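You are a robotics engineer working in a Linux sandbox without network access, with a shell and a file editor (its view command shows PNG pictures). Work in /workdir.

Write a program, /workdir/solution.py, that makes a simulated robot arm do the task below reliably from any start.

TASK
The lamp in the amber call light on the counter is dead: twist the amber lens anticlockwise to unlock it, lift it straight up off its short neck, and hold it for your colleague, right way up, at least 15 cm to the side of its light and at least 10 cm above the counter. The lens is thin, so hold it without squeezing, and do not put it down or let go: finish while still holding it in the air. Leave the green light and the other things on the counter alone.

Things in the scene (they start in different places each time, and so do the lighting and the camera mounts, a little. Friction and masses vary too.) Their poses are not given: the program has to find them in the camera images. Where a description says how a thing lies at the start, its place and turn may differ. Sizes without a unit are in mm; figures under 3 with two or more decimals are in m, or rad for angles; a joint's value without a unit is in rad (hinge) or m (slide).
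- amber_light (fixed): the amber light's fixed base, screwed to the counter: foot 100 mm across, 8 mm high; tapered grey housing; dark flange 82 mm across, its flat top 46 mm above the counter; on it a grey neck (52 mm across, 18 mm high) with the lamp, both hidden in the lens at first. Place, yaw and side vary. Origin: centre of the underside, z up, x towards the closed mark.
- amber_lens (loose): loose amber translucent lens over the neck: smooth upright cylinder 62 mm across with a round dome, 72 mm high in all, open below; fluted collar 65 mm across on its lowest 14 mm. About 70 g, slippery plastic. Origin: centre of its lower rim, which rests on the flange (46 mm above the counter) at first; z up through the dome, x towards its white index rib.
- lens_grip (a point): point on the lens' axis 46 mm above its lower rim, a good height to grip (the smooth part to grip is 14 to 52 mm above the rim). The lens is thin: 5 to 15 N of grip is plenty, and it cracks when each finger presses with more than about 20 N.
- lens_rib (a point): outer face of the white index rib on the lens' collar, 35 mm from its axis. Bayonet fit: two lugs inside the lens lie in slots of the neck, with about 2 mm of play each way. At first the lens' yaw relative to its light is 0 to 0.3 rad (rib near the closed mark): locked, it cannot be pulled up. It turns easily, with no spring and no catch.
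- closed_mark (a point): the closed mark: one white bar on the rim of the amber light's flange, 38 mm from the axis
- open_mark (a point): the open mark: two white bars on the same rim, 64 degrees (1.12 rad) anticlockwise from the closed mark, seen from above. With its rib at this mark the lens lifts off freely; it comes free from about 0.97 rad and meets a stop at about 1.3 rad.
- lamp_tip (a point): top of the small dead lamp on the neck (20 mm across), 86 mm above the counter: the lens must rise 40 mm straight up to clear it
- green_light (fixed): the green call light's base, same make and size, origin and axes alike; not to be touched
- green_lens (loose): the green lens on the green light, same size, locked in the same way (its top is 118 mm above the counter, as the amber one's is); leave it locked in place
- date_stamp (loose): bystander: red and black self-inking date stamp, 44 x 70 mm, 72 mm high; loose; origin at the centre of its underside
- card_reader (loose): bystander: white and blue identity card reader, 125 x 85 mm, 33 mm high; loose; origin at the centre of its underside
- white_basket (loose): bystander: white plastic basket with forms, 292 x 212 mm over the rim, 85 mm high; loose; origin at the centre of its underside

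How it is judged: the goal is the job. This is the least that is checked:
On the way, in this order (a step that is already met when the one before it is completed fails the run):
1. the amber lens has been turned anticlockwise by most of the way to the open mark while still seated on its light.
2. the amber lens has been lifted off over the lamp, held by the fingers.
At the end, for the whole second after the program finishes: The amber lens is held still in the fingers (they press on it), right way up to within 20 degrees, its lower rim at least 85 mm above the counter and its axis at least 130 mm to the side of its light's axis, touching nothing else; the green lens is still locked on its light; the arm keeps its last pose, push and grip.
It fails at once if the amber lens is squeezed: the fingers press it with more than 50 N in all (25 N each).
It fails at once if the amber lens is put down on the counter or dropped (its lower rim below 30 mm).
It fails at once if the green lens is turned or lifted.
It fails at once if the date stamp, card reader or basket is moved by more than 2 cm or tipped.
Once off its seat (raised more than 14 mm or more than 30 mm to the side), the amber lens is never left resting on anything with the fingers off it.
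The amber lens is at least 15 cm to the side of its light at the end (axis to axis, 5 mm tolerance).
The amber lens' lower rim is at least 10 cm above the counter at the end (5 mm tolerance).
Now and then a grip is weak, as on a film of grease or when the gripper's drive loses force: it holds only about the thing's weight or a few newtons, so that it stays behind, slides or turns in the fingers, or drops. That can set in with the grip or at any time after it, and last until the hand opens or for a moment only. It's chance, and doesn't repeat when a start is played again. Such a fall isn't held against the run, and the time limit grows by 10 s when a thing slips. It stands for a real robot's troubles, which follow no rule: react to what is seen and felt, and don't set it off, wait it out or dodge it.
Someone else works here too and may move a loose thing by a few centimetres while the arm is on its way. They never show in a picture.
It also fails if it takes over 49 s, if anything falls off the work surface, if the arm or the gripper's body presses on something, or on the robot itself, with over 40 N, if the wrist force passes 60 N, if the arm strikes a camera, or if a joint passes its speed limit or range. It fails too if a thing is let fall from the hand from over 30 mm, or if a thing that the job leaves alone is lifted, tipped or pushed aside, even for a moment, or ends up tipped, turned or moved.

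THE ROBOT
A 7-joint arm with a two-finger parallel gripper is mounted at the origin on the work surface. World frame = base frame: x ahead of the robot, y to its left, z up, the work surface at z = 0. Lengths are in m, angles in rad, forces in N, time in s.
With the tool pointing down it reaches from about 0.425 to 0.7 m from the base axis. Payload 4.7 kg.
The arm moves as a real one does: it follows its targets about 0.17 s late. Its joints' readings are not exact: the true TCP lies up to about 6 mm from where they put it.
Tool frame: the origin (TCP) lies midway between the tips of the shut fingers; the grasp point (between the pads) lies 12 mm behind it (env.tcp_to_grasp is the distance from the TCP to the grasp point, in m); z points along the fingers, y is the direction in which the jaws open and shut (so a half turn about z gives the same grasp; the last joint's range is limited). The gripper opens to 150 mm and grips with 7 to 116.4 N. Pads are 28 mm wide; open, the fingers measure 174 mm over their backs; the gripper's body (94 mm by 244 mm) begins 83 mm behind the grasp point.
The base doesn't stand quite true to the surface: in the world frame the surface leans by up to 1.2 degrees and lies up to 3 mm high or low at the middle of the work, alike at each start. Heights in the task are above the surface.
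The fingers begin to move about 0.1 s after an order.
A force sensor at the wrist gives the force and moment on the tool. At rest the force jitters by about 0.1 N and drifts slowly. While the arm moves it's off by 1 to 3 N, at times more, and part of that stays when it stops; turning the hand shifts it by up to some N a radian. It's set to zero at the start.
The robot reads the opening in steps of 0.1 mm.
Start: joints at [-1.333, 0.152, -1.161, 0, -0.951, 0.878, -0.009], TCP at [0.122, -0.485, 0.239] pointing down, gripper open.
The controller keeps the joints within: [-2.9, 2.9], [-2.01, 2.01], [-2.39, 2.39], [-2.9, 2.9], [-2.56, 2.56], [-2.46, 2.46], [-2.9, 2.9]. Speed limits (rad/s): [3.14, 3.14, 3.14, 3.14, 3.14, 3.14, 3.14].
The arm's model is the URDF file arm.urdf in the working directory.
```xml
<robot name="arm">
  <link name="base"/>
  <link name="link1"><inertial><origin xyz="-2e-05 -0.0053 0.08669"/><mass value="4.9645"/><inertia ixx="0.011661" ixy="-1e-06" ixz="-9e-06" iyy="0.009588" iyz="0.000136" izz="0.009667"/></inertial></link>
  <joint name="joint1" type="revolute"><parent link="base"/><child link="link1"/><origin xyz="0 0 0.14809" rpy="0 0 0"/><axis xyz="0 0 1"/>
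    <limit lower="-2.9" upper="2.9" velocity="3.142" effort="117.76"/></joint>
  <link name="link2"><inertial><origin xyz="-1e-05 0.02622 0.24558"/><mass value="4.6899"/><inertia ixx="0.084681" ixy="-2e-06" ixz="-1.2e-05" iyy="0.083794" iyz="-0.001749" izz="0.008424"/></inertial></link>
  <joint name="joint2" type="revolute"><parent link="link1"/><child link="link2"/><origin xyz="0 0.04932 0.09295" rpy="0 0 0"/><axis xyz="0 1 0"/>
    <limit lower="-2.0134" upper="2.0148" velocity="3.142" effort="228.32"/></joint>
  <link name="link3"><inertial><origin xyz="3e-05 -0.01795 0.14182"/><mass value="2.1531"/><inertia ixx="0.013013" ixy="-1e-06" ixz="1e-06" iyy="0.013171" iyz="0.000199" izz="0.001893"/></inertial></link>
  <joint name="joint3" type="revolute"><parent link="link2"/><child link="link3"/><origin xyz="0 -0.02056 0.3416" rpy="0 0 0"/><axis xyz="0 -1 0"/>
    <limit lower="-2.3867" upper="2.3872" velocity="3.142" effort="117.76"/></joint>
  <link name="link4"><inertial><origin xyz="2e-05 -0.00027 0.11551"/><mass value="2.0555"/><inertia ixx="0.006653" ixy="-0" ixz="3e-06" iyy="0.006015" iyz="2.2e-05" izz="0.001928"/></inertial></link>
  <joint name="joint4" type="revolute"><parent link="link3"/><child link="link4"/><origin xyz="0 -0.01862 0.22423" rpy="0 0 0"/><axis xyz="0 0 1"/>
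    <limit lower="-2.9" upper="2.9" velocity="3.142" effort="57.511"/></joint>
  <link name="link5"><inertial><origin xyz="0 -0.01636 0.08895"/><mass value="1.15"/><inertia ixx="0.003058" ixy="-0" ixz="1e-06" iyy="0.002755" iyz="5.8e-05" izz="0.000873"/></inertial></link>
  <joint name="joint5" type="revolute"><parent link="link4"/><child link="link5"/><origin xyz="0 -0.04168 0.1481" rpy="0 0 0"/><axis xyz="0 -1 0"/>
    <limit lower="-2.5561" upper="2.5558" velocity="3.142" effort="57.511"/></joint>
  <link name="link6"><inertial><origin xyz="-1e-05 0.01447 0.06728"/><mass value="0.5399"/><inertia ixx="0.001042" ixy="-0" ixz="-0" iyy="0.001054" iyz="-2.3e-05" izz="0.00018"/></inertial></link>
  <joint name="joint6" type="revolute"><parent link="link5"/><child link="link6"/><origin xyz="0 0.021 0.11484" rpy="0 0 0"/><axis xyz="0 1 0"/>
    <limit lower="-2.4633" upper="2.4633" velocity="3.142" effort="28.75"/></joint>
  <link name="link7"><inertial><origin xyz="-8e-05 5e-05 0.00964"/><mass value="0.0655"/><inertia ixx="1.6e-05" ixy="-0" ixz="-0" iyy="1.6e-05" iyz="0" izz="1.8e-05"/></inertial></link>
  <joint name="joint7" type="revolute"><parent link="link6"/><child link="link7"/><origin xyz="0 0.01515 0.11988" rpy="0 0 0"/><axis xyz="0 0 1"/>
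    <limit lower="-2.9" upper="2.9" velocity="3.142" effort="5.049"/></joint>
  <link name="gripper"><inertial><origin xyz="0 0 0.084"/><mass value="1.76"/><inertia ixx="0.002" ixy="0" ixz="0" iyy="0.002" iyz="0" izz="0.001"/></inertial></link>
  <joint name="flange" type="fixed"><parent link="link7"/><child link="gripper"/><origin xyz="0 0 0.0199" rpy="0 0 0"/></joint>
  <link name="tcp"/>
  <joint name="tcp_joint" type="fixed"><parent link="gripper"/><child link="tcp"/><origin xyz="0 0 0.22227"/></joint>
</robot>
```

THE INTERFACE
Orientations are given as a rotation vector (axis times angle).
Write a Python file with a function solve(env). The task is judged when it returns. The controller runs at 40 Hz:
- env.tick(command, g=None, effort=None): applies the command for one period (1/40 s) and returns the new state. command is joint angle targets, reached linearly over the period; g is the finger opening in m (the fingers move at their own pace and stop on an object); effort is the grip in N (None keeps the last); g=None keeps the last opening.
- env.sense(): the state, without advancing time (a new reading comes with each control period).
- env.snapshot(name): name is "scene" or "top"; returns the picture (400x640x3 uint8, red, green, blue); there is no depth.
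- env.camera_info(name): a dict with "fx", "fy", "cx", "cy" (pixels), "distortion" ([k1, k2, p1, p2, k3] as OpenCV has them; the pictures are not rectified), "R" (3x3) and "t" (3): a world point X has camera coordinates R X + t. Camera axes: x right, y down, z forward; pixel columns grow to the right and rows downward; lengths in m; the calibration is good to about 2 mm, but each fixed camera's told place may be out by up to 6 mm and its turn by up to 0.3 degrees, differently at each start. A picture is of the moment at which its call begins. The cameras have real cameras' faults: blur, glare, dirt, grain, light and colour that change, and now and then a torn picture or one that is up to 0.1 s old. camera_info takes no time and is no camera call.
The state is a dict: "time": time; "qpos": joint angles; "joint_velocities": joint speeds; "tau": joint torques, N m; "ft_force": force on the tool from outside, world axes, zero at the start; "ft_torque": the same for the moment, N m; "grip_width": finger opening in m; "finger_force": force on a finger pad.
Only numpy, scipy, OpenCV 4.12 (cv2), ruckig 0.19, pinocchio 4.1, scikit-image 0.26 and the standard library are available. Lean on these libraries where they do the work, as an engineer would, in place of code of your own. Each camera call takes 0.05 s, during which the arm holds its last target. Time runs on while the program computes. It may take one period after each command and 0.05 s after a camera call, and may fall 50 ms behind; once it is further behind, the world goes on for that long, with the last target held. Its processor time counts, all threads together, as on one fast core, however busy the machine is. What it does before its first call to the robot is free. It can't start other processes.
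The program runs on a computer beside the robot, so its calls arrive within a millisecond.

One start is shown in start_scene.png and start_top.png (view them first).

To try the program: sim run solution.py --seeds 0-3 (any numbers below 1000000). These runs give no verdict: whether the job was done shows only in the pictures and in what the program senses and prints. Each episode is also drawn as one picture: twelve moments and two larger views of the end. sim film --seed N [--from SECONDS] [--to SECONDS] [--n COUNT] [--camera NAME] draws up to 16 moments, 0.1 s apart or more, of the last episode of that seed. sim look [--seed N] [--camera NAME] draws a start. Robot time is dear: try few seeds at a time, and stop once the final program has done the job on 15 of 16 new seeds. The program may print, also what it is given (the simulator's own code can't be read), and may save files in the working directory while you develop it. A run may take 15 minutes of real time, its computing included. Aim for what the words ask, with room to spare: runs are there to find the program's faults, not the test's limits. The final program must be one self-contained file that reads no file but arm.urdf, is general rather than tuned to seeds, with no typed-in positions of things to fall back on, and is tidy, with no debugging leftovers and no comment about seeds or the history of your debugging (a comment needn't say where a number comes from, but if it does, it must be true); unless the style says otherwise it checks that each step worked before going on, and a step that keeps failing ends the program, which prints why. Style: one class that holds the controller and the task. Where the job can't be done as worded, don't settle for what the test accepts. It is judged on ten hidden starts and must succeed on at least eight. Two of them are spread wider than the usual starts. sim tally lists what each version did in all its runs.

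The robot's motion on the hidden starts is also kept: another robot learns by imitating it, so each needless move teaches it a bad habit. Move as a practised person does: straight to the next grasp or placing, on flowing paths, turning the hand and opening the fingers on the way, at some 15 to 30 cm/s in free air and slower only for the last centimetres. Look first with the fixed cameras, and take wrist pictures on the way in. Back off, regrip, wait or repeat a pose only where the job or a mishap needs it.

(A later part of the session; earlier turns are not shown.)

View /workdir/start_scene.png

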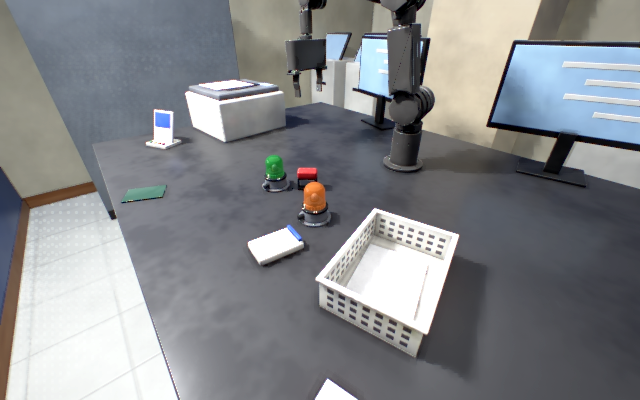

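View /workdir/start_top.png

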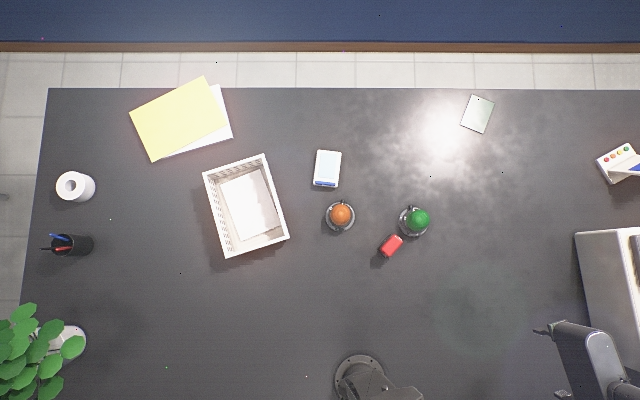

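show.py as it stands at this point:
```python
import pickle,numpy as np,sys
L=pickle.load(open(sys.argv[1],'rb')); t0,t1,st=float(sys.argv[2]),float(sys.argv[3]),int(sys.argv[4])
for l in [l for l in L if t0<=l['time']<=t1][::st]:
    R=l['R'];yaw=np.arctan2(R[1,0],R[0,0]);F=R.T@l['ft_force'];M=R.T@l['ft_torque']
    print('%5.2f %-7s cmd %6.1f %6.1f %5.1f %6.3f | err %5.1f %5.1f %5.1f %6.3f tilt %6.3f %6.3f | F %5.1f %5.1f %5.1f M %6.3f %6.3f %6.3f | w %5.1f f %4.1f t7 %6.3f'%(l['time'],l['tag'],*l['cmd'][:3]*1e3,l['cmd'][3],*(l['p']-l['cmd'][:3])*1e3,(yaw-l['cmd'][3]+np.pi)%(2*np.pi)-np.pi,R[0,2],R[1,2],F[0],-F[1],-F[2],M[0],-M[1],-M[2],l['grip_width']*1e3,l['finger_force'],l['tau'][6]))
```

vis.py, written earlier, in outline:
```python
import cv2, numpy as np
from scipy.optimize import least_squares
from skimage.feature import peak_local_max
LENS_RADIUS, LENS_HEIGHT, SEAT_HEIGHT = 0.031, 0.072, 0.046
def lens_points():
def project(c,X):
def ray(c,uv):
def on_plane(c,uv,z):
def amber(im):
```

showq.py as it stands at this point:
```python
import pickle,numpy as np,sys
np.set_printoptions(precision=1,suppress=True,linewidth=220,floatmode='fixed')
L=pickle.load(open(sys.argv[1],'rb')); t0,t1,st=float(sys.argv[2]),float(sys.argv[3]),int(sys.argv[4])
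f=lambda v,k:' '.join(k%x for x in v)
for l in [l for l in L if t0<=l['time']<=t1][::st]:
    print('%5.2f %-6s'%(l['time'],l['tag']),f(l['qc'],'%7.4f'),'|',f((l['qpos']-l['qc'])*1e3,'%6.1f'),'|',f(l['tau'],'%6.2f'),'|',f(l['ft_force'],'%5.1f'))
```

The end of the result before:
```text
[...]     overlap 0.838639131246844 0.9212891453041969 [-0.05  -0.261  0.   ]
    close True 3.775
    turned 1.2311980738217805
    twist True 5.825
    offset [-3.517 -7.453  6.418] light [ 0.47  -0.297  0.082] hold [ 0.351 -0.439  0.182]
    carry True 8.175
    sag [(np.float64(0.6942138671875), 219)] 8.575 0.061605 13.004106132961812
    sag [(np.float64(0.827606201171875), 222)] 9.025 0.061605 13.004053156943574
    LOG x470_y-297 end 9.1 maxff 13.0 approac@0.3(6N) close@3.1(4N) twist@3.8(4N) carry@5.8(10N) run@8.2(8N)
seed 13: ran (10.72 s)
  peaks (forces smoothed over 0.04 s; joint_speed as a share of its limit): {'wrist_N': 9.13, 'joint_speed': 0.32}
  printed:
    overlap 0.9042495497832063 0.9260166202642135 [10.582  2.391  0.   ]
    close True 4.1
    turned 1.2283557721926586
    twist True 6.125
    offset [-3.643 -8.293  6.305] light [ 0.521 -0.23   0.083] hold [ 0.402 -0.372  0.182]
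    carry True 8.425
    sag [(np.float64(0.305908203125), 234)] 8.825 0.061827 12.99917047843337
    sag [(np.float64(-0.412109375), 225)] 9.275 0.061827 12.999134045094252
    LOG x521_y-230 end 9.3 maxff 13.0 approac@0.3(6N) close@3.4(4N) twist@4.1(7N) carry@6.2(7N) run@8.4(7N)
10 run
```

```bash
cd /workdir; python3 show.py data/x602_y+111.pkl 5.3 10.2 3;echo; python3 show.py data/x551_y+168.pkl 5.3 10.2 3
```

```text
 5.30 close   cmd  601.8  111.3  88.7  1.875 | err   1.2   0.3   0.3  0.000 tilt  0.003  0.001 | F  -0.2  -3.5   2.9 M -0.528  0.026  0.019 | w  72.9 f  0.7 t7  0.181
 5.38 close   cmd  602.1  111.3  88.7  1.875 | err   3.2   0.9   0.9  0.005 tilt  0.009  0.002 | F   0.6  -5.5   3.4 M -1.257 -0.039  0.016 | w  67.0 f  2.4 t7  0.143
 5.45 close   cmd  602.7  111.3  88.7  1.875 | err   4.1   1.4   1.2  0.007 tilt  0.013  0.002 | F   0.3  -5.2   3.1 M -1.253 -0.031  0.012 | w  63.0 f 13.0 t7  0.152
 5.53 close   cmd  603.2  111.3  88.8  1.875 | err   3.7   1.3   1.0  0.007 tilt  0.012  0.002 | F  -0.0  -4.9   7.0 M -1.059 -0.055  0.028 | w  63.0 f 13.0 t7  0.170
 5.60 twist   cmd  603.6  111.3  89.7  1.890 | err   3.3   1.3  -0.0 -0.008 tilt  0.012  0.002 | F   0.4  -4.9  11.3 M -0.882 -0.053  0.001 | w  63.0 f 13.0 t7  0.050
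 5.67 twist   cmd  604.2  111.3  90.2  1.927 | err   2.7   1.3  -2.3 -0.041 tilt  0.011  0.002 | F  -0.6  -6.4   2.7 M -1.411 -0.002  0.002 | w  63.6 f  3.3 t7 -0.159
 5.75 twist   cmd  604.9  111.3  90.2  1.987 | err   1.9   1.3  -2.7 -0.082 tilt  0.010  0.002 | F  -0.7  -5.6   3.9 M -1.165  0.029 -0.038 | w  63.6 f  3.0 t7 -0.156
 5.83 twist   cmd  605.4  111.3  90.2  2.062 | err   1.2   1.3  -3.5 -0.119 tilt  0.009  0.002 | F  -0.9  -5.2   3.1 M -1.202  0.034  0.022 | w  63.6 f  3.0 t7 -0.194
 5.90 twist   cmd  605.9  111.3  90.2  2.137 | err   0.6   1.3  -3.8 -0.138 tilt  0.007  0.001 | F  -0.9  -4.6   3.2 M -1.217  0.041  0.025 | w  63.5 f  2.9 t7 -0.145
 5.97 twist   cmd  606.3  111.3  90.2  2.212 | err  -0.1   1.3  -3.9 -0.147 tilt  0.005  0.001 | F  -1.6  -5.8   2.8 M -1.226  0.037  0.043 | w  63.0 f  2.9 t7 -0.147
 6.05 twist   cmd  606.9  111.3  90.2  2.287 | err  -1.0   1.3  -4.1 -0.150 tilt  0.003  0.001 | F  -0.9  -5.6   2.6 M -1.146  0.056  0.049 | w  62.4 f  3.0 t7 -0.185
 6.12 twist   cmd  607.3  111.4  90.2  2.362 | err  -1.6   1.1  -4.3 -0.153 tilt  0.001  0.000 | F  -0.8  -3.7   2.4 M -0.972  0.074 -0.020 | w  62.4 f  2.9 t7 -0.161
 6.20 twist   cmd  607.5  111.4  90.2  2.437 | err  -2.1   1.1  -4.5 -0.164 tilt -0.001  0.000 | F  -0.2  -4.4   3.7 M -0.814  0.053  0.026 | w  62.5 f  2.9 t7 -0.206
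 6.28 twist   cmd  607.6  111.5  90.2  2.512 | err  -2.5   0.9  -4.7 -0.164 tilt -0.002 -0.000 | F  -0.3  -2.2   2.7 M -0.679 -0.005  0.014 | w  62.4 f  3.0 t7 -0.182
 6.35 twist   cmd  607.6  111.5  90.2  2.587 | err  -2.6   0.9  -4.9 -0.165 tilt -0.003 -0.000 | F  -0.3  -1.6   2.6 M -0.640  0.066 -0.019 | w  62.2 f  2.9 t7 -0.215
 6.42 twist   cmd  607.6  111.5  90.2  2.662 | err  -2.8   0.9  -5.0 -0.165 tilt -0.004 -0.000 | F  -0.8  -2.3   1.6 M -0.573  0.087 -0.008 | w  61.9 f  2.9 t7 -0.159
 6.50 twist   cmd  607.6  111.5  90.2  2.737 | err  -3.1   0.8  -5.1 -0.165 tilt -0.005 -0.001 | F  -0.2  -2.2   2.7 M -0.412  0.058 -0.006 | w  61.8 f  2.9 t7 -0.227
 6.58 twist   cmd  607.6  111.5  90.2  2.810 | err  -3.5   0.5  -5.2 -0.163 tilt -0.006 -0.001 | F  -0.7  -0.9   2.5 M -0.143  0.070  0.007 | w  61.8 f  2.9 t7 -0.177
 6.65 twist   cmd  607.6  111.5  90.2  2.869 | err  -3.7   0.5  -5.2 -0.147 tilt -0.007 -0.001 | F  -1.2   0.0   3.2 M -0.064  0.101  0.006 | w  61.8 f  2.9 t7 -0.209
 6.72 twist   cmd  607.6  111.5  90.2  2.910 | err  -3.7   0.5  -5.3 -0.119 tilt -0.007 -0.001 | F  -0.3  -0.8   2.8 M -0.059  0.095 -0.002 | w  61.8 f  2.9 t7 -0.192
 6.80 twist   cmd  607.6  111.5  90.2  2.948 | err  -3.8   0.5  -5.3 -0.099 tilt -0.007 -0.001 | F  -0.3  -0.7   2.4 M -0.043  0.069  0.003 | w  61.8 f  2.9 t7 -0.168
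 6.88 twist   cmd  607.6  111.5  90.2  2.985 | err  -3.8   0.5  -5.3 -0.089 tilt -0.007 -0.001 | F  -1.2  -0.3   2.4 M -0.016  0.074 -0.014 | w  61.7 f  2.9 t7 -0.198
 6.95 twist   cmd  607.6  111.5  90.2  3.023 | err  -3.8   0.5  -5.3 -0.085 tilt -0.007 -0.001 | F  -1.4  -0.6   3.7 M -0.017  0.059  0.012 | w  61.7 f  2.9 t7 -0.184
 7.03 twist   cmd  607.6  111.5  90.2  3.060 | err  -3.8   0.5  -5.3 -0.084 tilt -0.007 -0.001 | F  -1.0  -0.1   3.2 M -0.017  0.075  0.006 | w  61.7 f  2.9 t7 -0.184
 7.10 twist   cmd  607.6  111.5  90.2  3.098 | err  -3.8   0.5  -5.3 -0.083 tilt -0.007 -0.001 | F  -0.8   0.4   2.8 M -0.030  0.077  0.003 | w  61.7 f  2.9 t7 -0.221
 7.17 twist   cmd  607.6  111.5  90.2  3.135 | err  -3.8   0.5  -5.3 -0.083 tilt -0.007 -0.001 | F  -1.0   0.2   3.0 M -0.003  0.095  0.009 | w  61.7 f  2.9 t7 -0.242
 7.25 twist   cmd  607.6  111.5  90.2 -3.110 | err  -3.8   0.5  -5.3 -0.083 tilt -0.007 -0.001 | F  -1.0   0.1   2.8 M -0.014  0.094 -0.005 | w  61.7 f  2.9 t7 -0.197
 7.33 twist   cmd  607.6  111.5  90.2 -3.073 | err  -3.8   0.5  -5.3 -0.084 tilt -0.007 -0.001 | F  -1.9  -0.0   3.4 M -0.025  0.089 -0.005 | w  61.7 f  2.9 t7 -0.205
 7.40 twist   cmd  607.6  111.5  90.2 -3.035 | err  -3.8   0.5  -5.3 -0.084 tilt -0.007 -0.001 | F  -1.1   0.3   3.1 M -0.010  0.081 -0.002 | w  61.7 f  2.9 t7 -0.193
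 7.47 twist   cmd  607.6  111.5  90.2 -2.998 | err  -3.8   0.5  -5.3 -0.084 tilt -0.007 -0.001 | F  -1.0  -0.1   3.3 M  0.025  0.077 -0.018 | w  61.7 f  2.9 t7 -0.203
 7.55 twist   cmd  607.6  111.5  90.2 -2.960 | err  -3.9   0.4  -5.3 -0.085 tilt -0.007 -0.001 | F  -1.0   0.8   3.5 M  0.110  0.031 -0.002 | w  61.7 f  2.9 t7 -0.171
 7.62 twist   cmd  607.6  111.5  90.2 -2.923 | err  -3.7   0.1  -5.3 -0.086 tilt -0.007 -0.001 | F  -1.6   0.3   3.0 M  0.074  0.137 -0.043 | w  61.7 f  3.0 t7 -0.185
 7.70 twist   cmd  607.6  111.5  90.2 -2.885 | err  -3.6  -0.3  -5.3 -0.087 tilt -0.007 -0.001 | F  -1.9   0.9   3.3 M  0.185  0.126 -0.020 | w  61.8 f  2.9 t7 -0.231
 7.78 twist   cmd  607.6  111.5  90.2 -2.848 | err  -3.6  -0.9  -5.3 -0.088 tilt -0.007 -0.001 | F  -1.0   0.9   3.0 M -0.118  0.046 -0.047 | w  62.0 f  3.0 t7 -0.238
 7.85 run     cmd  607.6  111.5  90.2 -2.848 | err  -3.6  -1.1  -5.3 -0.052 tilt -0.007 -0.001 | F  -1.1   0.7   3.2 M  0.054  0.020 -0.065 | w  62.5 f  3.0 t7 -0.232
 7.92 run     cmd  607.6  111.5  90.2 -2.848 | err  -3.5  -1.1  -5.3 -0.027 tilt -0.007 -0.001 | F  -1.7   0.3   2.8 M  0.034  0.124  0.006 | w  67.4 f  0.0 t7 -0.192
 8.00 run     cmd  607.6  111.5  90.2 -2.848 | err  -3.3  -1.1  -4.6 -0.013 tilt -0.007 -0.001 | F  -0.7  -0.5   2.5 M  0.022  0.053 -0.004 | w  77.0 f  0.0 t7 -0.158
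 8.07 run     cmd  607.6  111.5  90.2 -2.848 | err  -2.1  -0.9  -3.1 -0.007 tilt -0.004 -0.001 | F  -1.0   0.8   2.7 M  0.010  0.106  0.018 | w  79.4 f  0.0 t7 -0.170
 8.15 run     cmd  607.6  111.5  90.2 -2.848 | err  -1.3  -0.7  -2.1 -0.005 tilt -0.003 -0.000 | F  -0.8   0.8   3.1 M  0.014  0.091 -0.005 | w  79.9 f  0.0 t7 -0.203
 8.22 close   cmd  607.6  111.5  90.2 -2.848 | err  -0.8  -0.7  -1.4 -0.003 tilt -0.002 -0.000 | F  -1.4   0.3   3.0 M  0.011  0.087  0.013 | w  79.9 f  0.0 t7 -0.206
 8.30 close   cmd  607.6  111.5  90.2 -2.848 | err  -0.4  -0.6  -0.9 -0.002 tilt -0.001 -0.000 | F  -1.3   0.0   3.1 M -0.002  0.072 -0.003 | w  79.1 f  0.0 t7 -0.178
 8.38 close   cmd  607.6  111.5  90.2 -2.848 | err  -0.2  -0.6  -0.6 -0.002 tilt -0.001 -0.000 | F  -1.1   0.2   2.7 M  0.019  0.095 -0.007 | w  74.5 f  0.0 t7 -0.190
 8.45 close   cmd  607.6  111.5  90.2 -2.848 | err  -0.1  -0.5  -0.4 -0.002 tilt -0.000 -0.000 | F  -1.0   0.2   2.8 M  0.007  0.075  0.007 | w  68.8 f  0.0 t7 -0.164
 8.53 close   cmd  607.6  111.5  90.2 -2.848 | err   0.0  -0.5  -0.2 -0.001 tilt -0.000  0.000 | F  -1.0  -0.1   2.6 M -0.026  0.042 -0.007 | w  62.8 f  5.5 t7 -0.206
 8.60 close   cmd  607.6  111.5  90.2 -2.848 | err  -0.0  -0.4  -0.3 -0.001 tilt -0.000 -0.000 | F  -0.9   0.7   2.1 M  0.042  0.058 -0.017 | w  62.6 f 13.0 t7 -0.204
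 8.68 twist   cmd  607.6  111.5  90.2 -2.840 | err  -0.0  -0.3  -0.3 -0.008 tilt -0.000 -0.000 | F  -0.8   0.9   2.2 M  0.156  0.061 -0.024 | w  62.6 f 13.0 t7 -0.183
 8.75 twist   cmd  607.6  111.5  90.2 -2.810 | err  -0.0  -0.4  -0.2 -0.036 tilt -0.000 -0.000 | F  -1.2   0.3   1.7 M  0.017  0.048 -0.041 | w  62.6 f 13.0 t7 -0.192
 8.82 twist   cmd  607.6  111.5  90.2 -2.758 | err   0.0  -0.4  -0.2 -0.076 tilt -0.000 -0.000 | F  -1.1   0.7   1.8 M  0.081  0.048 -0.176 | w  62.6 f 13.0 t7 -0.356
 8.90 twist   cmd  607.6  111.5  90.2 -2.737 | err   0.0  -0.6  -0.2 -0.071 tilt -0.000  0.000 | F  -1.8  -1.2   2.0 M -0.263  0.117 -0.828 | w  62.6 f 13.0 t7 -1.141
 8.97 twist   cmd  607.6  111.5  90.2 -2.817 | err   0.5  -0.6  -0.1  0.042 tilt  0.001  0.000 | F  -4.0   0.0   0.3 M -0.119  0.550 -0.928 | w  62.7 f 13.0 t7 -1.237
 9.05 twist   cmd  607.6  111.5  90.0 -2.898 | err   0.4  -0.7   0.0  0.117 tilt  0.001  0.000 | F  -2.3  -0.9   1.2 M -0.230  0.524 -0.448 | w  62.7 f 13.0 t7 -0.171
 9.12 twist   cmd  607.6  111.5  90.0 -2.978 | err   0.1  -0.6   0.1  0.153 tilt  0.000  0.000 | F  -0.4   1.0   3.5 M -0.023  0.036  0.013 | w  62.7 f 13.0 t7  0.190
 9.20 carry   cmd  607.6  111.5  90.3 -2.978 | err   0.0  -0.6  -0.3  0.089 tilt -0.000 -0.000 | F  -0.3  -0.3   2.9 M -0.011  0.038 -0.010 | w  62.7 f 13.0 t7  0.189
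 9.28 carry   cmd  607.6  111.5  91.7 -2.978 | err   0.2  -0.6  -1.6  0.040 tilt  0.000  0.000 | F  -1.6   1.1   2.6 M  0.022  0.076  0.010 | w  62.7 f 13.0 t7  0.174
 9.35 carry   cmd  607.6  111.5  95.7 -2.978 | err  -0.1  -0.6  -5.5  0.018 tilt -0.001 -0.000 | F  -0.8   0.4   2.2 M  0.013  0.073 -0.027 | w  62.7 f 13.0 t7  0.133
 9.43 carry   cmd  607.6  111.5 101.9 -2.978 | err   0.1  -0.5 -10.3  0.008 tilt -0.001 -0.000 | F  -1.1  -0.1   2.0 M  0.006  0.045 -0.016 | w  62.7 f 13.0 t7  0.157
 9.50 carry   cmd  607.6  111.5 109.3 -2.978 | err   0.7  -0.3 -14.8  0.003 tilt -0.001 -0.000 | F  -1.5   0.6   1.7 M -0.003  0.126  0.014 | w  62.7 f 13.0 t7  0.189
 9.57 carry   cmd  607.6  111.5 116.8 -2.978 | err   0.0  -0.2 -18.1  0.002 tilt -0.004 -0.001 | F  -1.5   0.6   2.2 M  0.004  0.120 -0.012 | w  62.7 f 13.0 t7  0.172
 9.65 carry   cmd  607.6  111.5 124.3 -2.978 | err  -0.6  -0.3 -19.1  0.001 tilt -0.006 -0.001 | F  -0.6   1.0   2.0 M  0.017  0.035 -0.001 | w  62.7 f 13.0 t7  0.199
 9.72 carry   cmd  607.6  111.5 131.8 -2.978 | err   0.1  -0.1 -18.1  0.001 tilt -0.003 -0.001 | F  -1.1   0.0   2.9 M  0.021  0.087 -0.004 | w  62.7 f 13.0 t7  0.195
 9.80 carry   cmd  607.6  111.5 139.3 -2.978 | err   0.4   0.1 -17.0  0.000 tilt -0.001 -0.000 | F  -1.3   1.6   3.3 M  0.004  0.100  0.005 | w  62.7 f 13.0 t7  0.193
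 9.88 carry   cmd  607.6  111.5 146.8 -2.978 | err   0.3   0.1 -16.5  0.000 tilt -0.001 -0.000 | F  -0.1   0.7   2.8 M  0.009  0.072 -0.003 | w  62.7 f 13.0 t7  0.169
 9.95 carry   cmd  607.6  111.5 154.3 -2.978 | err   0.2   0.1 -16.1  0.000 tilt -0.000 -0.000 | F  -0.5   1.4   2.3 M  0.016  0.078 -0.010 | w  62.7 f 13.0 t7  0.193
10.03 carry   cmd  607.6  111.5 161.7 -2.978 | err   0.2   0.1 -15.9  0.000 tilt -0.000 -0.000 | F  -0.2   0.9   2.5 M -0.010  0.057 -0.004 | w  62.7 f 13.0 t7  0.162
10.10 carry   cmd  607.7  110.8 168.3 -2.978 | err   0.1   0.7 -14.9  0.000 tilt -0.000 -0.000 | F  -0.5  -0.1   1.8 M  0.017  0.066  0.006 | w  62.7 f 13.0 t7  0.166
10.18 carry   cmd  608.0  108.3 172.9 -2.978 | err  -0.2   3.2 -12.1  0.000 tilt  0.000  0.000 | F  -0.8   0.6   3.0 M  0.005  0.089 -0.005 | w  62.7 f 13.0 t7  0.067

 5.30 close   cmd  551.1  168.0  88.1  2.542 | err   0.1   0.0   0.1 -0.000 tilt  0.000  0.000 | F   0.2   0.1   3.0 M -0.066  0.030  0.014 | w  74.9 f  0.0 t7  0.167
 5.38 close   cmd  551.1  168.0  88.1  2.542 | err   0.1   0.2   0.1  0.001 tilt  0.000  0.000 | F   0.6  -1.3   2.7 M -0.248 -0.130  0.026 | w  68.9 f  0.3 t7  0.193
 5.45 close   cmd  551.1  168.1  88.1  2.542 | err   0.9   1.3   0.4  0.006 tilt  0.003  0.002 | F   1.7  -5.1   3.8 M -0.986 -0.429  0.046 | w  62.9 f  1.5 t7  0.250
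 5.53 close   cmd  551.1  168.6  88.1  2.542 | err   1.1   1.0   0.4  0.005 tilt  0.003  0.002 | F   2.2  -4.0   4.7 M -1.063 -0.608  0.096 | w  62.0 f 13.0 t7  0.263
 5.60 twist   cmd  551.1  169.0  88.1  2.545 | err   1.0   0.7   0.4  0.002 tilt  0.003  0.002 | F   1.2  -2.6   4.0 M -0.823 -0.257  0.094 | w  62.0 f 13.0 t7  0.279
 5.67 twist   cmd  551.1  169.1  88.1  2.567 | err   0.7   0.5   0.3 -0.023 tilt  0.003  0.001 | F  -0.2  -1.0   4.4 M -0.262  0.014  0.010 | w  61.7 f  7.3 t7  0.065
 5.75 twist   cmd  551.1  169.1  88.1  2.612 | err   0.5   0.2  -0.5 -0.061 tilt  0.002  0.001 | F   0.5  -0.5   3.0 M -0.268  0.054  0.007 | w  61.8 f  2.1 t7 -0.184
 5.83 twist   cmd  551.1  169.1  88.1  2.680 | err   0.4   0.2  -0.5 -0.107 tilt  0.001  0.000 | F   0.3   0.5   3.0 M -0.138  0.033 -0.011 | w  61.9 f  2.0 t7 -0.211
 5.90 twist   cmd  551.1  169.1  88.1  2.755 | err   0.4   0.1  -0.6 -0.146 tilt  0.001  0.000 | F   0.0  -0.1   3.0 M -0.041  0.011 -0.005 | w  61.9 f  2.0 t7 -0.205
 5.97 twist   cmd  551.1  169.1  88.1  2.830 | err   0.4   0.1  -0.6 -0.161 tilt  0.001  0.000 | F   0.3  -0.5   3.2 M -0.048  0.032 -0.004 | w  61.8 f  2.0 t7 -0.182
 6.05 twist   cmd  551.1  169.1  88.1  2.905 | err   0.4   0.1  -0.7 -0.167 tilt  0.001  0.000 | F   0.1   0.2   3.7 M -0.031  0.047  0.011 | w  61.8 f  2.0 t7 -0.207
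 6.12 twist   cmd  551.1  169.1  88.1  2.980 | err   0.4   0.1  -0.7 -0.170 tilt  0.001  0.000 | F   0.2   0.7   3.2 M -0.029  0.029 -0.009 | w  61.8 f  2.0 t7 -0.152
 6.20 twist   cmd  551.1  169.1  88.1  3.055 | err   0.4   0.1  -0.7 -0.171 tilt  0.001  0.000 | F   1.1  -0.1   3.6 M -0.016  0.030  0.009 | w  61.8 f  2.0 t7 -0.161
 6.28 twist   cmd  551.1  169.1  88.1  3.130 | err   0.3   0.1  -0.7 -0.171 tilt  0.001  0.000 | F   0.1   0.4   4.1 M -0.003  0.018  0.014 | w  61.8 f  2.0 t7 -0.179
 6.35 twist   cmd  551.1  169.1  88.1 -3.079 | err   0.4   0.1  -0.7 -0.171 tilt  0.001  0.000 | F   0.6  -0.3   3.4 M -0.004  0.046  0.018 | w  61.8 f  2.0 t7 -0.187
 6.42 twist   cmd  551.1  169.1  88.1 -3.004 | err   0.4   0.1  -0.7 -0.171 tilt  0.001  0.000 | F   0.1  -1.0   3.2 M -0.007  0.030  0.007 | w  61.8 f  2.0 t7 -0.194
 6.50 twist   cmd  551.1  169.1  88.1 -2.929 | err   0.4   0.1  -0.7 -0.171 tilt  0.001  0.000 | F   0.5  -0.0   2.7 M -0.001  0.022  0.004 | w  61.8 f  2.0 t7 -0.173
 6.58 twist   cmd  551.1  169.1  88.1 -2.854 | err   0.3   0.1  -0.7 -0.171 tilt  0.001  0.000 | F   0.2   0.7   2.6 M  0.024  0.036  0.011 | w  61.8 f  2.0 t7 -0.199
 6.65 twist   cmd  551.1  169.1  88.1 -2.784 | err   0.3   0.1  -0.7 -0.166 tilt  0.001  0.000 | F   1.3   0.4   2.3 M  0.034  0.005  0.018 | w  61.9 f  2.0 t7 -0.211
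 6.72 twist   cmd  551.1  169.1  88.1 -2.732 | err   0.4  -0.1  -0.7 -0.145 tilt  0.001 -0.000 | F  -0.3  -0.5   2.9 M  0.016  0.041  0.020 | w  61.9 f  2.0 t7 -0.154
 6.80 twist   cmd  551.1  169.1  88.1 -2.693 | err   0.4  -0.4  -0.7 -0.119 tilt  0.001 -0.001 | F   0.3   1.0   3.7 M  0.187 -0.022  0.001 | w  61.9 f  2.0 t7 -0.218
 6.88 twist   cmd  551.1  169.1  88.1 -2.655 | err   0.6  -0.8  -0.6 -0.104 tilt  0.001 -0.001 | F   0.3   0.8   3.2 M  0.028  0.007  0.030 | w  61.9 f  2.0 t7 -0.164
 6.95 twist   cmd  551.1  169.1  88.1 -2.618 | err   0.7  -1.3  -0.7 -0.098 tilt  0.001 -0.001 | F   0.4  -0.0   3.8 M  0.053  0.007  0.011 | w  61.9 f  2.0 t7 -0.168
 7.03 twist   cmd  551.1  169.1  88.1 -2.580 | err   0.9  -1.6  -0.7 -0.096 tilt  0.001 -0.001 | F   1.0  -0.0   3.2 M  0.028 -0.009  0.012 | w  61.9 f  2.0 t7 -0.199
 7.10 twist   cmd  551.1  169.1  88.1 -2.543 | err   0.9  -1.9  -0.7 -0.095 tilt  0.001 -0.001 | F   0.9  -0.2   3.4 M  0.038 -0.016  0.026 | w  61.9 f  2.0 t7 -0.169
 7.17 twist   cmd  551.1  169.1  88.1 -2.505 | err   1.0  -2.0  -0.7 -0.095 tilt  0.001 -0.001 | F   0.7   0.8   3.5 M  0.082  0.013  0.012 | w  61.9 f  2.0 t7 -0.216
 7.25 twist   cmd  551.1  169.1  88.1 -2.468 | err   1.1  -2.3  -0.6 -0.096 tilt  0.001 -0.001 | F   0.5   0.3   2.4 M  0.105  0.052  0.005 | w  62.0 f  2.0 t7 -0.208
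 7.33 twist   cmd  551.1  169.1  88.1 -2.430 | err   1.2  -2.7  -0.6 -0.096 tilt  0.001 -0.001 | F   0.5  -0.2   3.5 M  0.018 -0.015 -0.001 | w  62.2 f  2.0 t7 -0.197
 7.40 twist   cmd  551.1  169.1  88.1 -2.393 | err   1.3  -3.0  -0.7 -0.097 tilt  0.001 -0.001 | F  -0.0   0.1   3.6 M -0.008  0.015  0.004 | w  62.6 f  2.0 t7 -0.212
 7.47 twist   cmd  551.1  169.1  88.1 -2.355 | err   1.4  -3.1  -0.6 -0.097 tilt  0.002 -0.001 | F   0.3   1.3   2.7 M  0.110  0.042 -0.003 | w  62.9 f  2.0 t7 -0.182
 7.55 twist   cmd  551.1  169.1  88.1 -2.318 | err   1.4  -3.4  -0.7 -0.097 tilt  0.001 -0.001 | F   1.0   0.5   2.5 M  0.016  0.024  0.001 | w  63.3 f  2.0 t7 -0.217
 7.62 twist   cmd  551.1  169.1  88.1 -2.280 | err   1.5  -3.6  -0.6 -0.098 tilt  0.001 -0.001 | F   0.2   0.5   2.6 M  0.035  0.034  0.006 | w  63.4 f  2.0 t7 -0.188
 7.70 twist   cmd  551.1  169.1  88.1 -2.243 | err   1.6  -3.8  -0.6 -0.098 tilt  0.001 -0.001 | F   0.0   0.3   3.6 M  0.109  0.028  0.013 | w  63.5 f  2.0 t7 -0.221
 7.78 twist   cmd  551.1  169.1  88.1 -2.205 | err   1.7  -4.1  -0.6 -0.099 tilt  0.001 -0.001 | F   0.5   0.5   3.3 M  0.078  0.006  0.027 | w  63.6 f  2.0 t7 -0.187
 7.85 run     cmd  551.1  169.1  88.1 -2.180 | err   1.7  -4.4  -0.6 -0.087 tilt  0.001 -0.001 | F   0.6   0.1   3.5 M  0.088  0.002  0.008 | w  63.5 f  2.0 t7 -0.191
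 7.92 run     cmd  551.1  169.1  88.1 -2.180 | err   1.8  -4.6  -0.6 -0.053 tilt  0.001 -0.001 | F   0.6   0.8   3.0 M  0.044  0.016  0.045 | w  63.4 f  2.0 t7 -0.198
 8.00 run     cmd  551.1  169.1  88.1 -2.180 | err   1.8  -4.8  -0.7 -0.032 tilt  0.001 -0.001 | F   0.8   0.5   2.8 M  0.038  0.009  0.042 | w  72.3 f  0.0 t7 -0.193
 8.07 run     cmd  551.1  169.1  88.1 -2.180 | err   1.8  -4.8  -0.6 -0.020 tilt  0.001 -0.001 | F   1.0   0.3   3.0 M  0.028  0.009  0.029 | w  78.4 f  0.0 t7 -0.172
 8.15 run     cmd  551.1  169.1  88.1 -2.180 | err   1.8  -4.6  -0.7 -0.015 tilt  0.001 -0.001 | F   1.0  -0.1   3.3 M  0.018  0.002  0.026 | w  79.7 f  0.0 t7 -0.218
 8.22 run     cmd  551.1  169.1  88.1 -2.180 | err   1.5  -3.6  -0.6 -0.010 tilt  0.001 -0.001 | F   0.5   0.2   2.9 M  0.055 -0.008  0.042 | w  79.9 f  0.0 t7 -0.153
 8.30 close   cmd  551.1  169.1  88.1 -2.180 | err   0.9  -2.3  -0.6 -0.006 tilt  0.001 -0.001 | F   0.8  -0.0   2.5 M  0.031  0.032  0.027 | w  80.0 f  0.0 t7 -0.156
 8.38 close   cmd  551.1  169.1  88.1 -2.180 | err   0.4  -1.6  -0.7 -0.004 tilt  0.000 -0.001 | F   0.8   0.0   3.0 M  0.037  0.037  0.031 | w  77.8 f  0.0 t7 -0.231
 8.45 close   cmd  551.1  169.1  88.1 -2.180 | err   0.2  -1.0  -0.6 -0.002 tilt -0.000 -0.001 | F   0.4   0.0   3.2 M  0.025  0.003  0.039 | w  72.7 f  0.0 t7 -0.135
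 8.53 close   cmd  551.1  169.1  88.1 -2.180 | err   0.9  -1.7  -0.4 -0.002 tilt  0.002 -0.003 | F   0.4   2.8   3.6 M  0.529 -0.009  0.030 | w  66.8 f  0.7 t7 -0.169
 8.60 close   cmd  551.1  169.1  88.1 -2.180 | err   1.4  -3.8  -0.4 -0.002 tilt  0.003 -0.008 | F   1.0   1.7   5.2 M  0.414  0.066  0.001 | w  62.5 f  7.0 t7 -0.242
 8.68 close   cmd  551.1  169.1  88.2 -2.180 | err   1.4  -3.7  -0.4 -0.002 tilt  0.003 -0.007 | F   0.7   2.3   4.2 M  0.488  0.022 -0.018 | w  62.3 f 13.0 t7 -0.241
 8.75 twist   cmd  551.1  169.1  88.2 -2.173 | err   1.4  -3.6  -0.4 -0.009 tilt  0.003 -0.007 | F   1.1   2.5   4.6 M  0.604 -0.038 -0.025 | w  62.3 f 13.0 t7 -0.243
 8.82 twist   cmd  551.2  169.0  88.2 -2.143 | err   1.4  -3.4  -0.4 -0.036 tilt  0.003 -0.007 | F   2.1   4.5   4.0 M  1.154 -0.354 -0.039 | w  62.3 f 13.0 t7 -0.316
 8.90 twist   cmd  551.5  168.5  88.2 -2.090 | err   1.3  -2.8  -0.3 -0.076 tilt  0.003 -0.006 | F   2.5   6.1   3.4 M  1.553 -0.349 -0.099 | w  62.3 f 13.0 t7 -0.337
 8.97 twist   cmd  552.0  168.0  88.2 -2.018 | err   1.2  -2.4  -0.3 -0.118 tilt  0.005 -0.006 | F   1.5   8.2   2.1 M  2.156 -0.246 -0.240 | w  62.3 f 13.0 t7 -0.538
 9.05 twist   cmd  553.2  167.2  88.2 -1.998 | err   0.1  -2.2  -0.1 -0.090 tilt  0.005 -0.007 | F   6.4  11.4   3.4 M  2.807 -1.255 -0.490 | w  62.0 f 13.0 t7 -0.837
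 9.12 twist   cmd  554.2  165.7  88.3 -2.087 | err  -1.1  -1.8  -0.4  0.045 tilt  0.003 -0.008 | F  10.4  11.2   8.4 M  2.862 -2.366 -0.698 | w  61.8 f 13.0 t7 -1.082
 9.20 twist   cmd  554.9  164.2  89.3 -2.177 | err  -1.7  -0.4  -1.4  0.131 tilt  0.002 -0.007 | F   7.4   8.6  10.0 M  2.032 -1.488 -0.178 | w  61.8 f 13.0 t7  0.010
 9.28 twist   cmd  555.3  162.8  90.3 -2.267 | err  -2.6   0.9  -2.5  0.175 tilt -0.000 -0.007 | F   3.7   4.0   8.2 M  0.765 -0.579  0.040 | w  61.8 f 12.9 t7  0.168
 9.35 carry   cmd  555.3  162.8  90.5 -2.267 | err  -3.1   1.1  -2.8  0.111 tilt -0.003 -0.006 | F   0.7   2.6   5.1 M  0.404 -0.147  0.033 | w  61.8 f 12.9 t7  0.163
 9.43 carry   cmd  555.3  162.8  91.9 -2.267 | err  -3.6   1.1  -4.3  0.061 tilt -0.005 -0.005 | F   1.3   1.8   4.2 M  0.262 -0.131  0.042 | w  61.8 f 12.9 t7  0.157
 9.50 carry   cmd  555.3  162.8  95.9 -2.267 | err  -3.7   1.3  -8.0  0.035 tilt -0.006 -0.004 | F   1.2   1.9   1.6 M  0.408 -0.058  0.015 | w  61.8 f 12.9 t7  0.097
 9.57 carry   cmd  555.3  162.8 102.1 -2.267 | err  -4.1   1.2 -12.9  0.019 tilt -0.008 -0.003 | F   1.7   0.9   1.1 M  0.335 -0.160  0.014 | w  61.8 f 12.9 t7  0.199
 9.65 carry   cmd  555.3  162.8 109.5 -2.267 | err  -3.7   1.6 -16.8  0.004 tilt -0.009 -0.002 | F   0.7   1.4   1.1 M  0.350 -0.114  0.018 | w  61.8 f 12.9 t7  0.192
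 9.72 carry   cmd  555.3  162.8 117.0 -2.267 | err  -3.2   1.8 -19.5  0.000 tilt -0.010 -0.000 | F   1.2   0.9   0.5 M  0.357 -0.148  0.043 | w  61.8 f 12.9 t7  0.153
 9.80 carry   cmd  555.3  162.8 124.5 -2.267 | err  -3.1   1.9 -20.0 -0.001 tilt -0.011  0.001 | F   1.6   1.4   2.2 M  0.264 -0.251  0.028 | w  61.8 f 13.0 t7  0.073
 9.88 carry   cmd  555.3  162.8 132.0 -2.267 | err  -1.9   3.0 -18.6 -0.001 tilt -0.007  0.004 | F  -1.0  -1.2   1.8 M -0.022  0.090  0.036 | w  61.8 f 12.9 t7  0.030
 9.95 carry   cmd  555.3  162.8 139.5 -2.267 | err  -1.1   3.0 -17.4 -0.001 tilt -0.004  0.004 | F   1.7   0.8   1.4 M  0.147 -0.027  0.026 | w  61.8 f 12.9 t7 -0.136
10.03 carry   cmd  555.3  162.8 147.0 -2.267 | err  -0.9   2.7 -16.7 -0.001 tilt -0.003  0.005 | F   1.0   0.6   2.1 M  0.080 -0.020  0.034 | w  61.8 f 12.9 t7 -0.144
10.10 carry   cmd  555.3  162.8 154.5 -2.267 | err  -0.8   2.5 -16.3 -0.001 tilt -0.003  0.005 | F   0.2  -0.3   3.1 M  0.010  0.014  0.060 | w  61.8 f 12.9 t7 -0.161
10.18 carry   cmd  555.3  162.8 161.9 -2.267 | err  -0.5   1.7 -16.0 -0.001 tilt -0.002  0.003 | F   0.5   0.9   2.4 M  0.068 -0.006  0.036 | w  61.8 f 12.9 t7 -0.184
```

```bash
cd /workdir; cat > fit.py <<'E'
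import pickle,glob,numpy as np,cv2,time,sys
from scipy.ndimage import binary_fill_holes, binary_dilation
from skimage.feature import peak_local_max
from skimage.measure import find_contours
from vis import project,on_plane,ray
np.set_printoptions(precision=2,suppress=True,linewidth=200)
A=np.linspace(0,2*np.pi,24,endpoint=False); D=np.c_[np.cos(A),np.sin(A)]
def blobs(picture):
    red, green, blue = cv2.split(cv2.GaussianBlur(picture.astype(np.float32), (0, 0), 0.8))
    amber = np.maximum(np.minimum(red - green, 2 * (green - blue)), 0)
    contrast = cv2.GaussianBlur(amber, (0, 0), 4) - cv2.blur(amber, (51, 51))
    row,column=peak_local_max(contrast, min_distance=12, threshold_abs=8, num_peaks=8)[0]
    top, left = max(row - 36, 0), max(column - 36, 0)
    patch = amber[top:row + 36, left:column + 36]
    core = np.s_[row - top - 4:row - top + 5, column - left - 4:column - left + 5]
    lo=np.percentile(patch, 30)
    level = lo+(np.median(patch[core])-lo)*LV
    c=max(find_contours(patch,level),key=lambda c:cv2.contourArea(c.astype(np.float32)))
    return c[:,::-1]+(left,top)
def prof(ds,p):
    return np.array([(0.0325,0),(0.0325,0.014)]+[(0.031*np.cos(a)**p,ds+(0.072-ds)*np.sin(a)**p) for a in np.linspace(0,1.5,6)])
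def support(c,X,axes,P):
    J=(project(c,X+1e-3*np.eye(3))-project(c,X))/1e-3
    n=D@J.T
    al=axes@n.T; ac=np.sqrt(np.maximum((n**2).sum(1)-al**2,0))
    return np.max(al[...,None]*(P[:,1]-0.036)+ac[...,None]*P[:,0],2)+D@project(c,X)[0]
def support2(c,X,axes,P):
    u=np.linalg.svd(axes[:,None])[2][:,1:]; ring=D@u
    pts=X+ring[:,None]*P[:,0,None,None]+axes[:,None,None]*(P[:,1,None,None]-0.036)
    return (project(c,pts).reshape(len(axes),-1,2)@D.T).max(1)
B=np.c_[D,np.ones(24)]
k=np.arange(1500);z=1-(k+.5)/750;AX=np.c_[np.sqrt(1-z*z)*np.cos(2.399963*k),np.sqrt(1-z*z)*np.sin(2.399963*k),z]
data=[]
for f in sorted(glob.glob('data/x*.pics')):
    pics,info=pickle.load(open(f,'rb'))
    for n,c in info.items():
        c['K']=np.array([[c['fx'],0,c['cx']],[0,c['fy'],c['cy']],[0,0,1]])
        c['im']=np.median([p[2] for p in pics if p[1]==n][:3],0)
    data.append(info)
for LV in (0.35,0.5):
 for ds,p in ((0.052,1),(0.048,1),(0.044,1),(0.052,1.2),(0.052,.85)):
  for sup in (support,support2):
    P=prof(ds,p);R={'top':[],'scene':[]};T=[]
    for info in data:
        tot=0
        for n,c in info.items():
            b=blobs(c['im']);h=(b@D.T).max(0);X=on_plane(c,b.mean(0),0.082)
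            r=h-sup(c,X,np.vstack([[0,0,1.],AX[:300] if sup is support2 else AX]),P); s=np.linalg.lstsq(B,r.T,rcond=None)[0]; e=r-(B@s).T
            R[n].append((e[0].std(),s[2,0])); tot=tot+(e[1:]**2).mean(1)
        T.append(np.degrees(np.arccos(AX[tot.argmin(),2])))
    print(LV,ds,p,sup.__name__,np.mean(R['top'],0),np.mean(R['scene'],0),np.array(T).round())
E
python3 fit.py
```

```text
0.35 0.052 1 support [ 0.14 -0.01] [ 0.24 -0.11] [2. 4. 2. 4. 4. 6. 2. 2. 4. 6. 2. 4. 2. 4.]
0.35 0.052 1 support2 [0.15 0.1 ] [ 0.23 -0.04] [2. 4. 2. 4. 4. 2. 2. 2. 4. 6. 2. 4. 2. 4.]
0.35 0.048 1 support [0.13 0.07] [0.25 0.05] [2. 4. 2. 4. 5. 6. 2. 2. 4. 6. 2. 4. 2. 4.]
0.35 0.048 1 support2 [0.13 0.19] [0.21 0.11] [2. 4. 2. 4. 5. 6. 2. 2. 4. 6. 2. 4. 2. 4.]
0.35 0.044 1 support [0.14 0.15] [0.28 0.19] [2. 4. 2. 4. 5. 6. 2. 2. 4. 6. 2. 4. 2. 4.]
0.35 0.044 1 support2 [0.13 0.28] [0.22 0.25] [5. 4. 2. 4. 5. 6. 2. 2. 4. 6. 2. 4. 2. 4.]
0.35 0.052 1.2 support [0.13 0.  ] [0.28 0.06] [2. 4. 2. 4. 4. 6. 2. 2. 4. 6. 2. 4. 2. 4.]
0.35 0.052 1.2 support2 [0.15 0.12] [0.26 0.12] [2. 4. 2. 4. 5. 6. 2. 2. 4. 6. 2. 4. 2. 4.]
0.35 0.052 0.85 support [ 0.15 -0.04] [ 0.24 -0.25] [2. 4. 2. 4. 4. 6. 2. 2. 4. 6. 2. 4. 2. 4.]
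0.35 0.052 0.85 support2 [0.16 0.06] [ 0.25 -0.19] [2. 4. 2. 4. 4. 2. 2. 2. 4. 6. 2. 4. 2. 4.]
0.5 0.052 1 support [ 0.17 -0.66] [ 0.26 -0.62] [2. 4. 2. 4. 4. 6. 2. 2. 4. 6. 2. 4. 2. 4.]
0.5 0.052 1 support2 [ 0.17 -0.55] [ 0.24 -0.56] [2. 4. 2. 4. 5. 2. 2. 2. 4. 8. 2. 4. 2. 4.]
0.5 0.048 1 support [ 0.16 -0.58] [ 0.27 -0.46] [2. 4. 2. 4. 2. 6. 2. 2. 4. 6. 2. 4. 2. 4.]
0.5 0.048 1 support2 [ 0.16 -0.45] [ 0.22 -0.41] [2. 4. 2. 4. 5. 6. 2. 2. 4. 8. 2. 4. 2. 4.]
0.5 0.044 1 support [ 0.17 -0.5 ] [ 0.3  -0.33] [2. 4. 2. 4. 5. 6. 2. 2. 4. 6. 2. 4. 2. 2.]
0.5 0.044 1 support2 [ 0.15 -0.36] [ 0.23 -0.27] [5. 4. 2. 4. 5. 6. 2. 2. 4. 8. 2. 4. 2. 2.]
0.5 0.052 1.2 support [ 0.16 -0.64] [ 0.3  -0.46] [2. 4. 2. 4. 4. 6. 2. 2. 4. 6. 2. 4. 2. 4.]
0.5 0.052 1.2 support2 [ 0.16 -0.53] [ 0.27 -0.4 ] [2. 4. 2. 4. 5. 6. 2. 2. 4. 8. 2. 4. 2. 4.]
0.5 0.052 0.85 support [ 0.18 -0.68] [ 0.25 -0.77] [2. 4. 2. 4. 4. 6. 2. 2. 4. 6. 2. 4. 2. 4.]
0.5 0.052 0.85 support2 [ 0.18 -0.58] [ 0.25 -0.71] [2. 4. 2. 4. 4. 2. 2. 2. 4. 8. 2. 4. 2. 4.]
```

```bash
cd /workdir; cat > bias.py <<'E'
import pickle,glob,numpy as np
np.set_printoptions(precision=1,suppress=True,linewidth=200)
A=[];b=[]
for f in sorted(glob.glob('data/x*.pkl')):
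    L=pickle.load(open(f,'rb')); i=[l['tag'] for l in L].index('close')
    M0=np.mean([l['ft_torque'] for l in L[i+2:i+8]],0);R=L[i]['R'];p=L[i]['p'];off=0
    j=i
    while L[j]['tag']=='close':
        m=(R.T@(L[j]['ft_torque']-M0))[0]
        if j>i+8 and abs(m)>0.12 and L[j]['grip_width']>0.0635: off=-np.sign(m)*((L[j]['grip_width']-0.062)/2*1e3+1.5);break
        j+=1
    a=np.arctan2(p[1],p[0]);er=np.array([np.cos(a),np.sin(a)]);et=np.array([-np.sin(a),np.cos(a)]);y=R[:2,1]
    A.append([y@er,y@et]);b.append(off);print(f,np.array(A[-1]),round(off,1))
x=np.linalg.lstsq(np.array(A),np.array(b),rcond=None)[0];print('radial,tangential',x,'resid',np.std(np.array(A)@x-b),'raw',np.sqrt(np.mean(np.square(b))))
E
python3 bias.py; python3 showq.py data/x556_y+062.pkl 0 0.6 2;  python3 showq.py data/x556_y+062.pkl 3.4 4.6 4
```

```text
data/x435_y-236.pkl [0.4 0.9] 0
data/x441_y-159.pkl [0.5 0.9] 0
data/x470_y-297.pkl [0.4 0.9] -4.0
data/x493_y+093.pkl [1. 0.] 9.0
data/x521_y-230.pkl [0.4 0.9] -4.0
data/x531_y+290.pkl [0.8 0.6] 0
data/x551_y+168.pkl [0.8 0.6] 5.0
data/x556_y+062.pkl [0.4 0.9] 0
data/x580_y-208.pkl [0.5 0.9] 0
data/x583_y+109.pkl [0.4 0.9] -3.0
data/x602_y+111.pkl [1.  0.1] 8.0
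data/x603_y-154.pkl [0.5 0.9] -6.0
data/x620_y+196.pkl [0.7 0.7] -7.0
data/x656_y-199.pkl [0.5 0.9] -7.0
radial,tangential [ 7.4 -7. ] resid 3.316121660407917 raw 4.936701503245146
 0.33 approac -1.3278  0.1590 -1.1716  0.0044 -0.9564  0.8738 -0.0093 |    0.1   -0.6    0.9    0.0    0.2    0.1    0.0 |  -0.36 -28.75  22.73  -0.91   2.71   0.34   0.04 |   0.6   0.3   3.5
 0.38 approac -1.3275  0.1590 -1.1716  0.0044 -0.9564  0.8738 -0.0092 |   -0.2   -1.1    1.6   -0.0    0.4   -0.1   -0.1 |   3.91 -19.90  17.19  -0.38   1.96   0.00   0.03 |   0.3  -0.6   4.8
 0.42 approac -1.3261  0.1592 -1.1717  0.0044 -0.9563  0.8737 -0.0088 |   -1.3   -0.3    0.6   -0.0    0.0    0.2   -0.4 |   4.19 -19.24  15.30   0.28   1.13  -0.23  -0.01 |  -0.1   0.3   2.6
 0.47 approac -1.3231  0.1595 -1.1717  0.0045 -0.9561  0.8734 -0.0081 |   -3.4    0.0   -0.1   -0.0   -0.1    0.3   -1.2 |   3.58 -18.96  15.00   0.66   0.74  -0.41   0.01 |   0.6  -0.0   2.7
 0.53 approac -1.3178  0.1600 -1.1719  0.0045 -0.9557  0.8731 -0.0067 |   -7.9   -0.2   -0.4   -0.1   -0.4    0.7   -2.5 |   4.10 -18.76  15.05   0.86   0.56  -0.61   0.09 |  -0.0  -0.1   2.9
 0.57 approac -1.3099  0.1608 -1.1721  0.0046 -0.9552  0.8725 -0.0048 |  -14.3   -0.8   -0.4   -0.2   -1.0    1.3   -4.5 |   4.38 -18.68  15.05   0.99   0.60  -0.75   0.21 |  -0.6  -0.1   2.8
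 3.40 approac  0.0397  0.3093 -1.1779  0.0008 -0.8631  0.7918  0.3417 |  -72.9   -8.2   -5.9    6.0   -8.9    3.3  -16.3 |   3.73 -23.64  23.55  -2.47   4.59  -0.96   0.21 |   1.6  -0.6   2.2
 3.50 approac  0.0706  0.3137 -1.1812  0.0004 -0.8599  0.7870  0.3498 |  -56.5   -7.0   -2.5    6.4   -9.0    6.0  -12.8 |   3.62 -23.95  23.72  -2.90   4.58  -0.99   0.15 |  -0.1  -0.5   2.4
 3.60 approac  0.0907  0.3180 -1.1942  0.0002 -0.8550  0.7744  0.3551 |  -32.8   -6.6   10.3    7.5  -10.9   14.9   -9.0 |  -2.06 -23.74  16.01  -3.20   4.73  -1.03   0.19 |   0.1   5.5   2.5
 3.70 approac  0.1002  0.3230 -1.2163  0.0000 -0.8480  0.7542  0.3576 |  -18.3   -7.7   28.0    5.3  -12.3   25.7   -8.2 |   3.25 -21.79  13.35  -3.37   4.26  -0.97   0.19 |   0.3  -0.2   5.8
 3.80 approac  0.1025  0.3287 -1.2416  0.0000 -0.8399  0.7313  0.3582 |   -6.2   -8.5   36.5    3.9  -13.7   32.8   -4.0 |   2.57 -23.20  14.47  -3.74   4.58  -1.10   0.17 |   0.4  -0.5   4.8
 3.90 approac  0.1025  0.3353 -1.2661  0.0000 -0.8314  0.7088  0.3582 |   -1.2   -9.4   38.0    2.0  -14.2   34.9   -1.7 |   3.26 -23.82  14.82  -3.54   4.60  -1.07   0.21 |   0.5  -0.0   3.6
 4.00 approac  0.1025  0.3424 -1.2879  0.0000 -0.8230  0.6883  0.3582 |   -0.4  -10.3   35.5    1.0  -14.0   33.4   -0.7 |   3.97 -24.15  14.98  -3.39   4.49  -1.09   0.17 |   1.0   0.4   2.4
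 4.10 approac  0.1025  0.3481 -1.3028  0.0000 -0.8168  0.6738  0.3582 |   -0.4   -9.2   27.6    0.5  -11.6   26.7   -0.4 |   3.43 -24.92  15.41  -3.39   4.52  -1.05   0.19 |   1.1   1.1   1.9
 4.20 approac  0.1025  0.3506 -1.3090 -0.0000 -0.8141  0.6678  0.3582 |   -0.4   -5.4   15.5    0.4   -7.2   15.7   -0.2 |   3.43 -25.98  15.89  -3.37   4.49  -1.05   0.15 |   0.3   0.2   2.2
 4.30 approac  0.1025  0.3510 -1.3100 -0.0000 -0.8137  0.6668  0.3582 |   -0.4   -1.9    5.9    0.2   -3.1    6.4   -0.1 |   3.65 -25.98  15.83  -3.41   4.45  -1.05   0.15 |  -0.0   0.1   2.7
 4.40 approac  0.1025  0.3510 -1.3100  0.0000 -0.8137  0.6668  0.3582 |   -0.4   -0.6    1.9    0.1   -0.9    1.9   -0.1 |   3.90 -25.16  15.27  -3.37   4.43  -1.10   0.15 |   0.5  -0.6   2.8
 4.50 close   0.1025  0.3510 -1.3100  0.0000 -0.8137  0.6668  0.3582 |   -0.4   -0.4    0.8    0.0   -0.2    0.4   -0.1 |   4.20 -24.66  14.93  -3.40   4.37  -1.08   0.19 |   0.2  -0.6   2.9
 4.60 close   0.1025  0.3510 -1.3100  0.0000 -0.8137  0.6668  0.3582 |   -0.4   -0.3    0.4    0.0    0.0    0.1   -0.1 |   4.53 -24.63  14.88  -3.37   4.37  -1.09   0.20 |   0.6  -0.8   2.9
```

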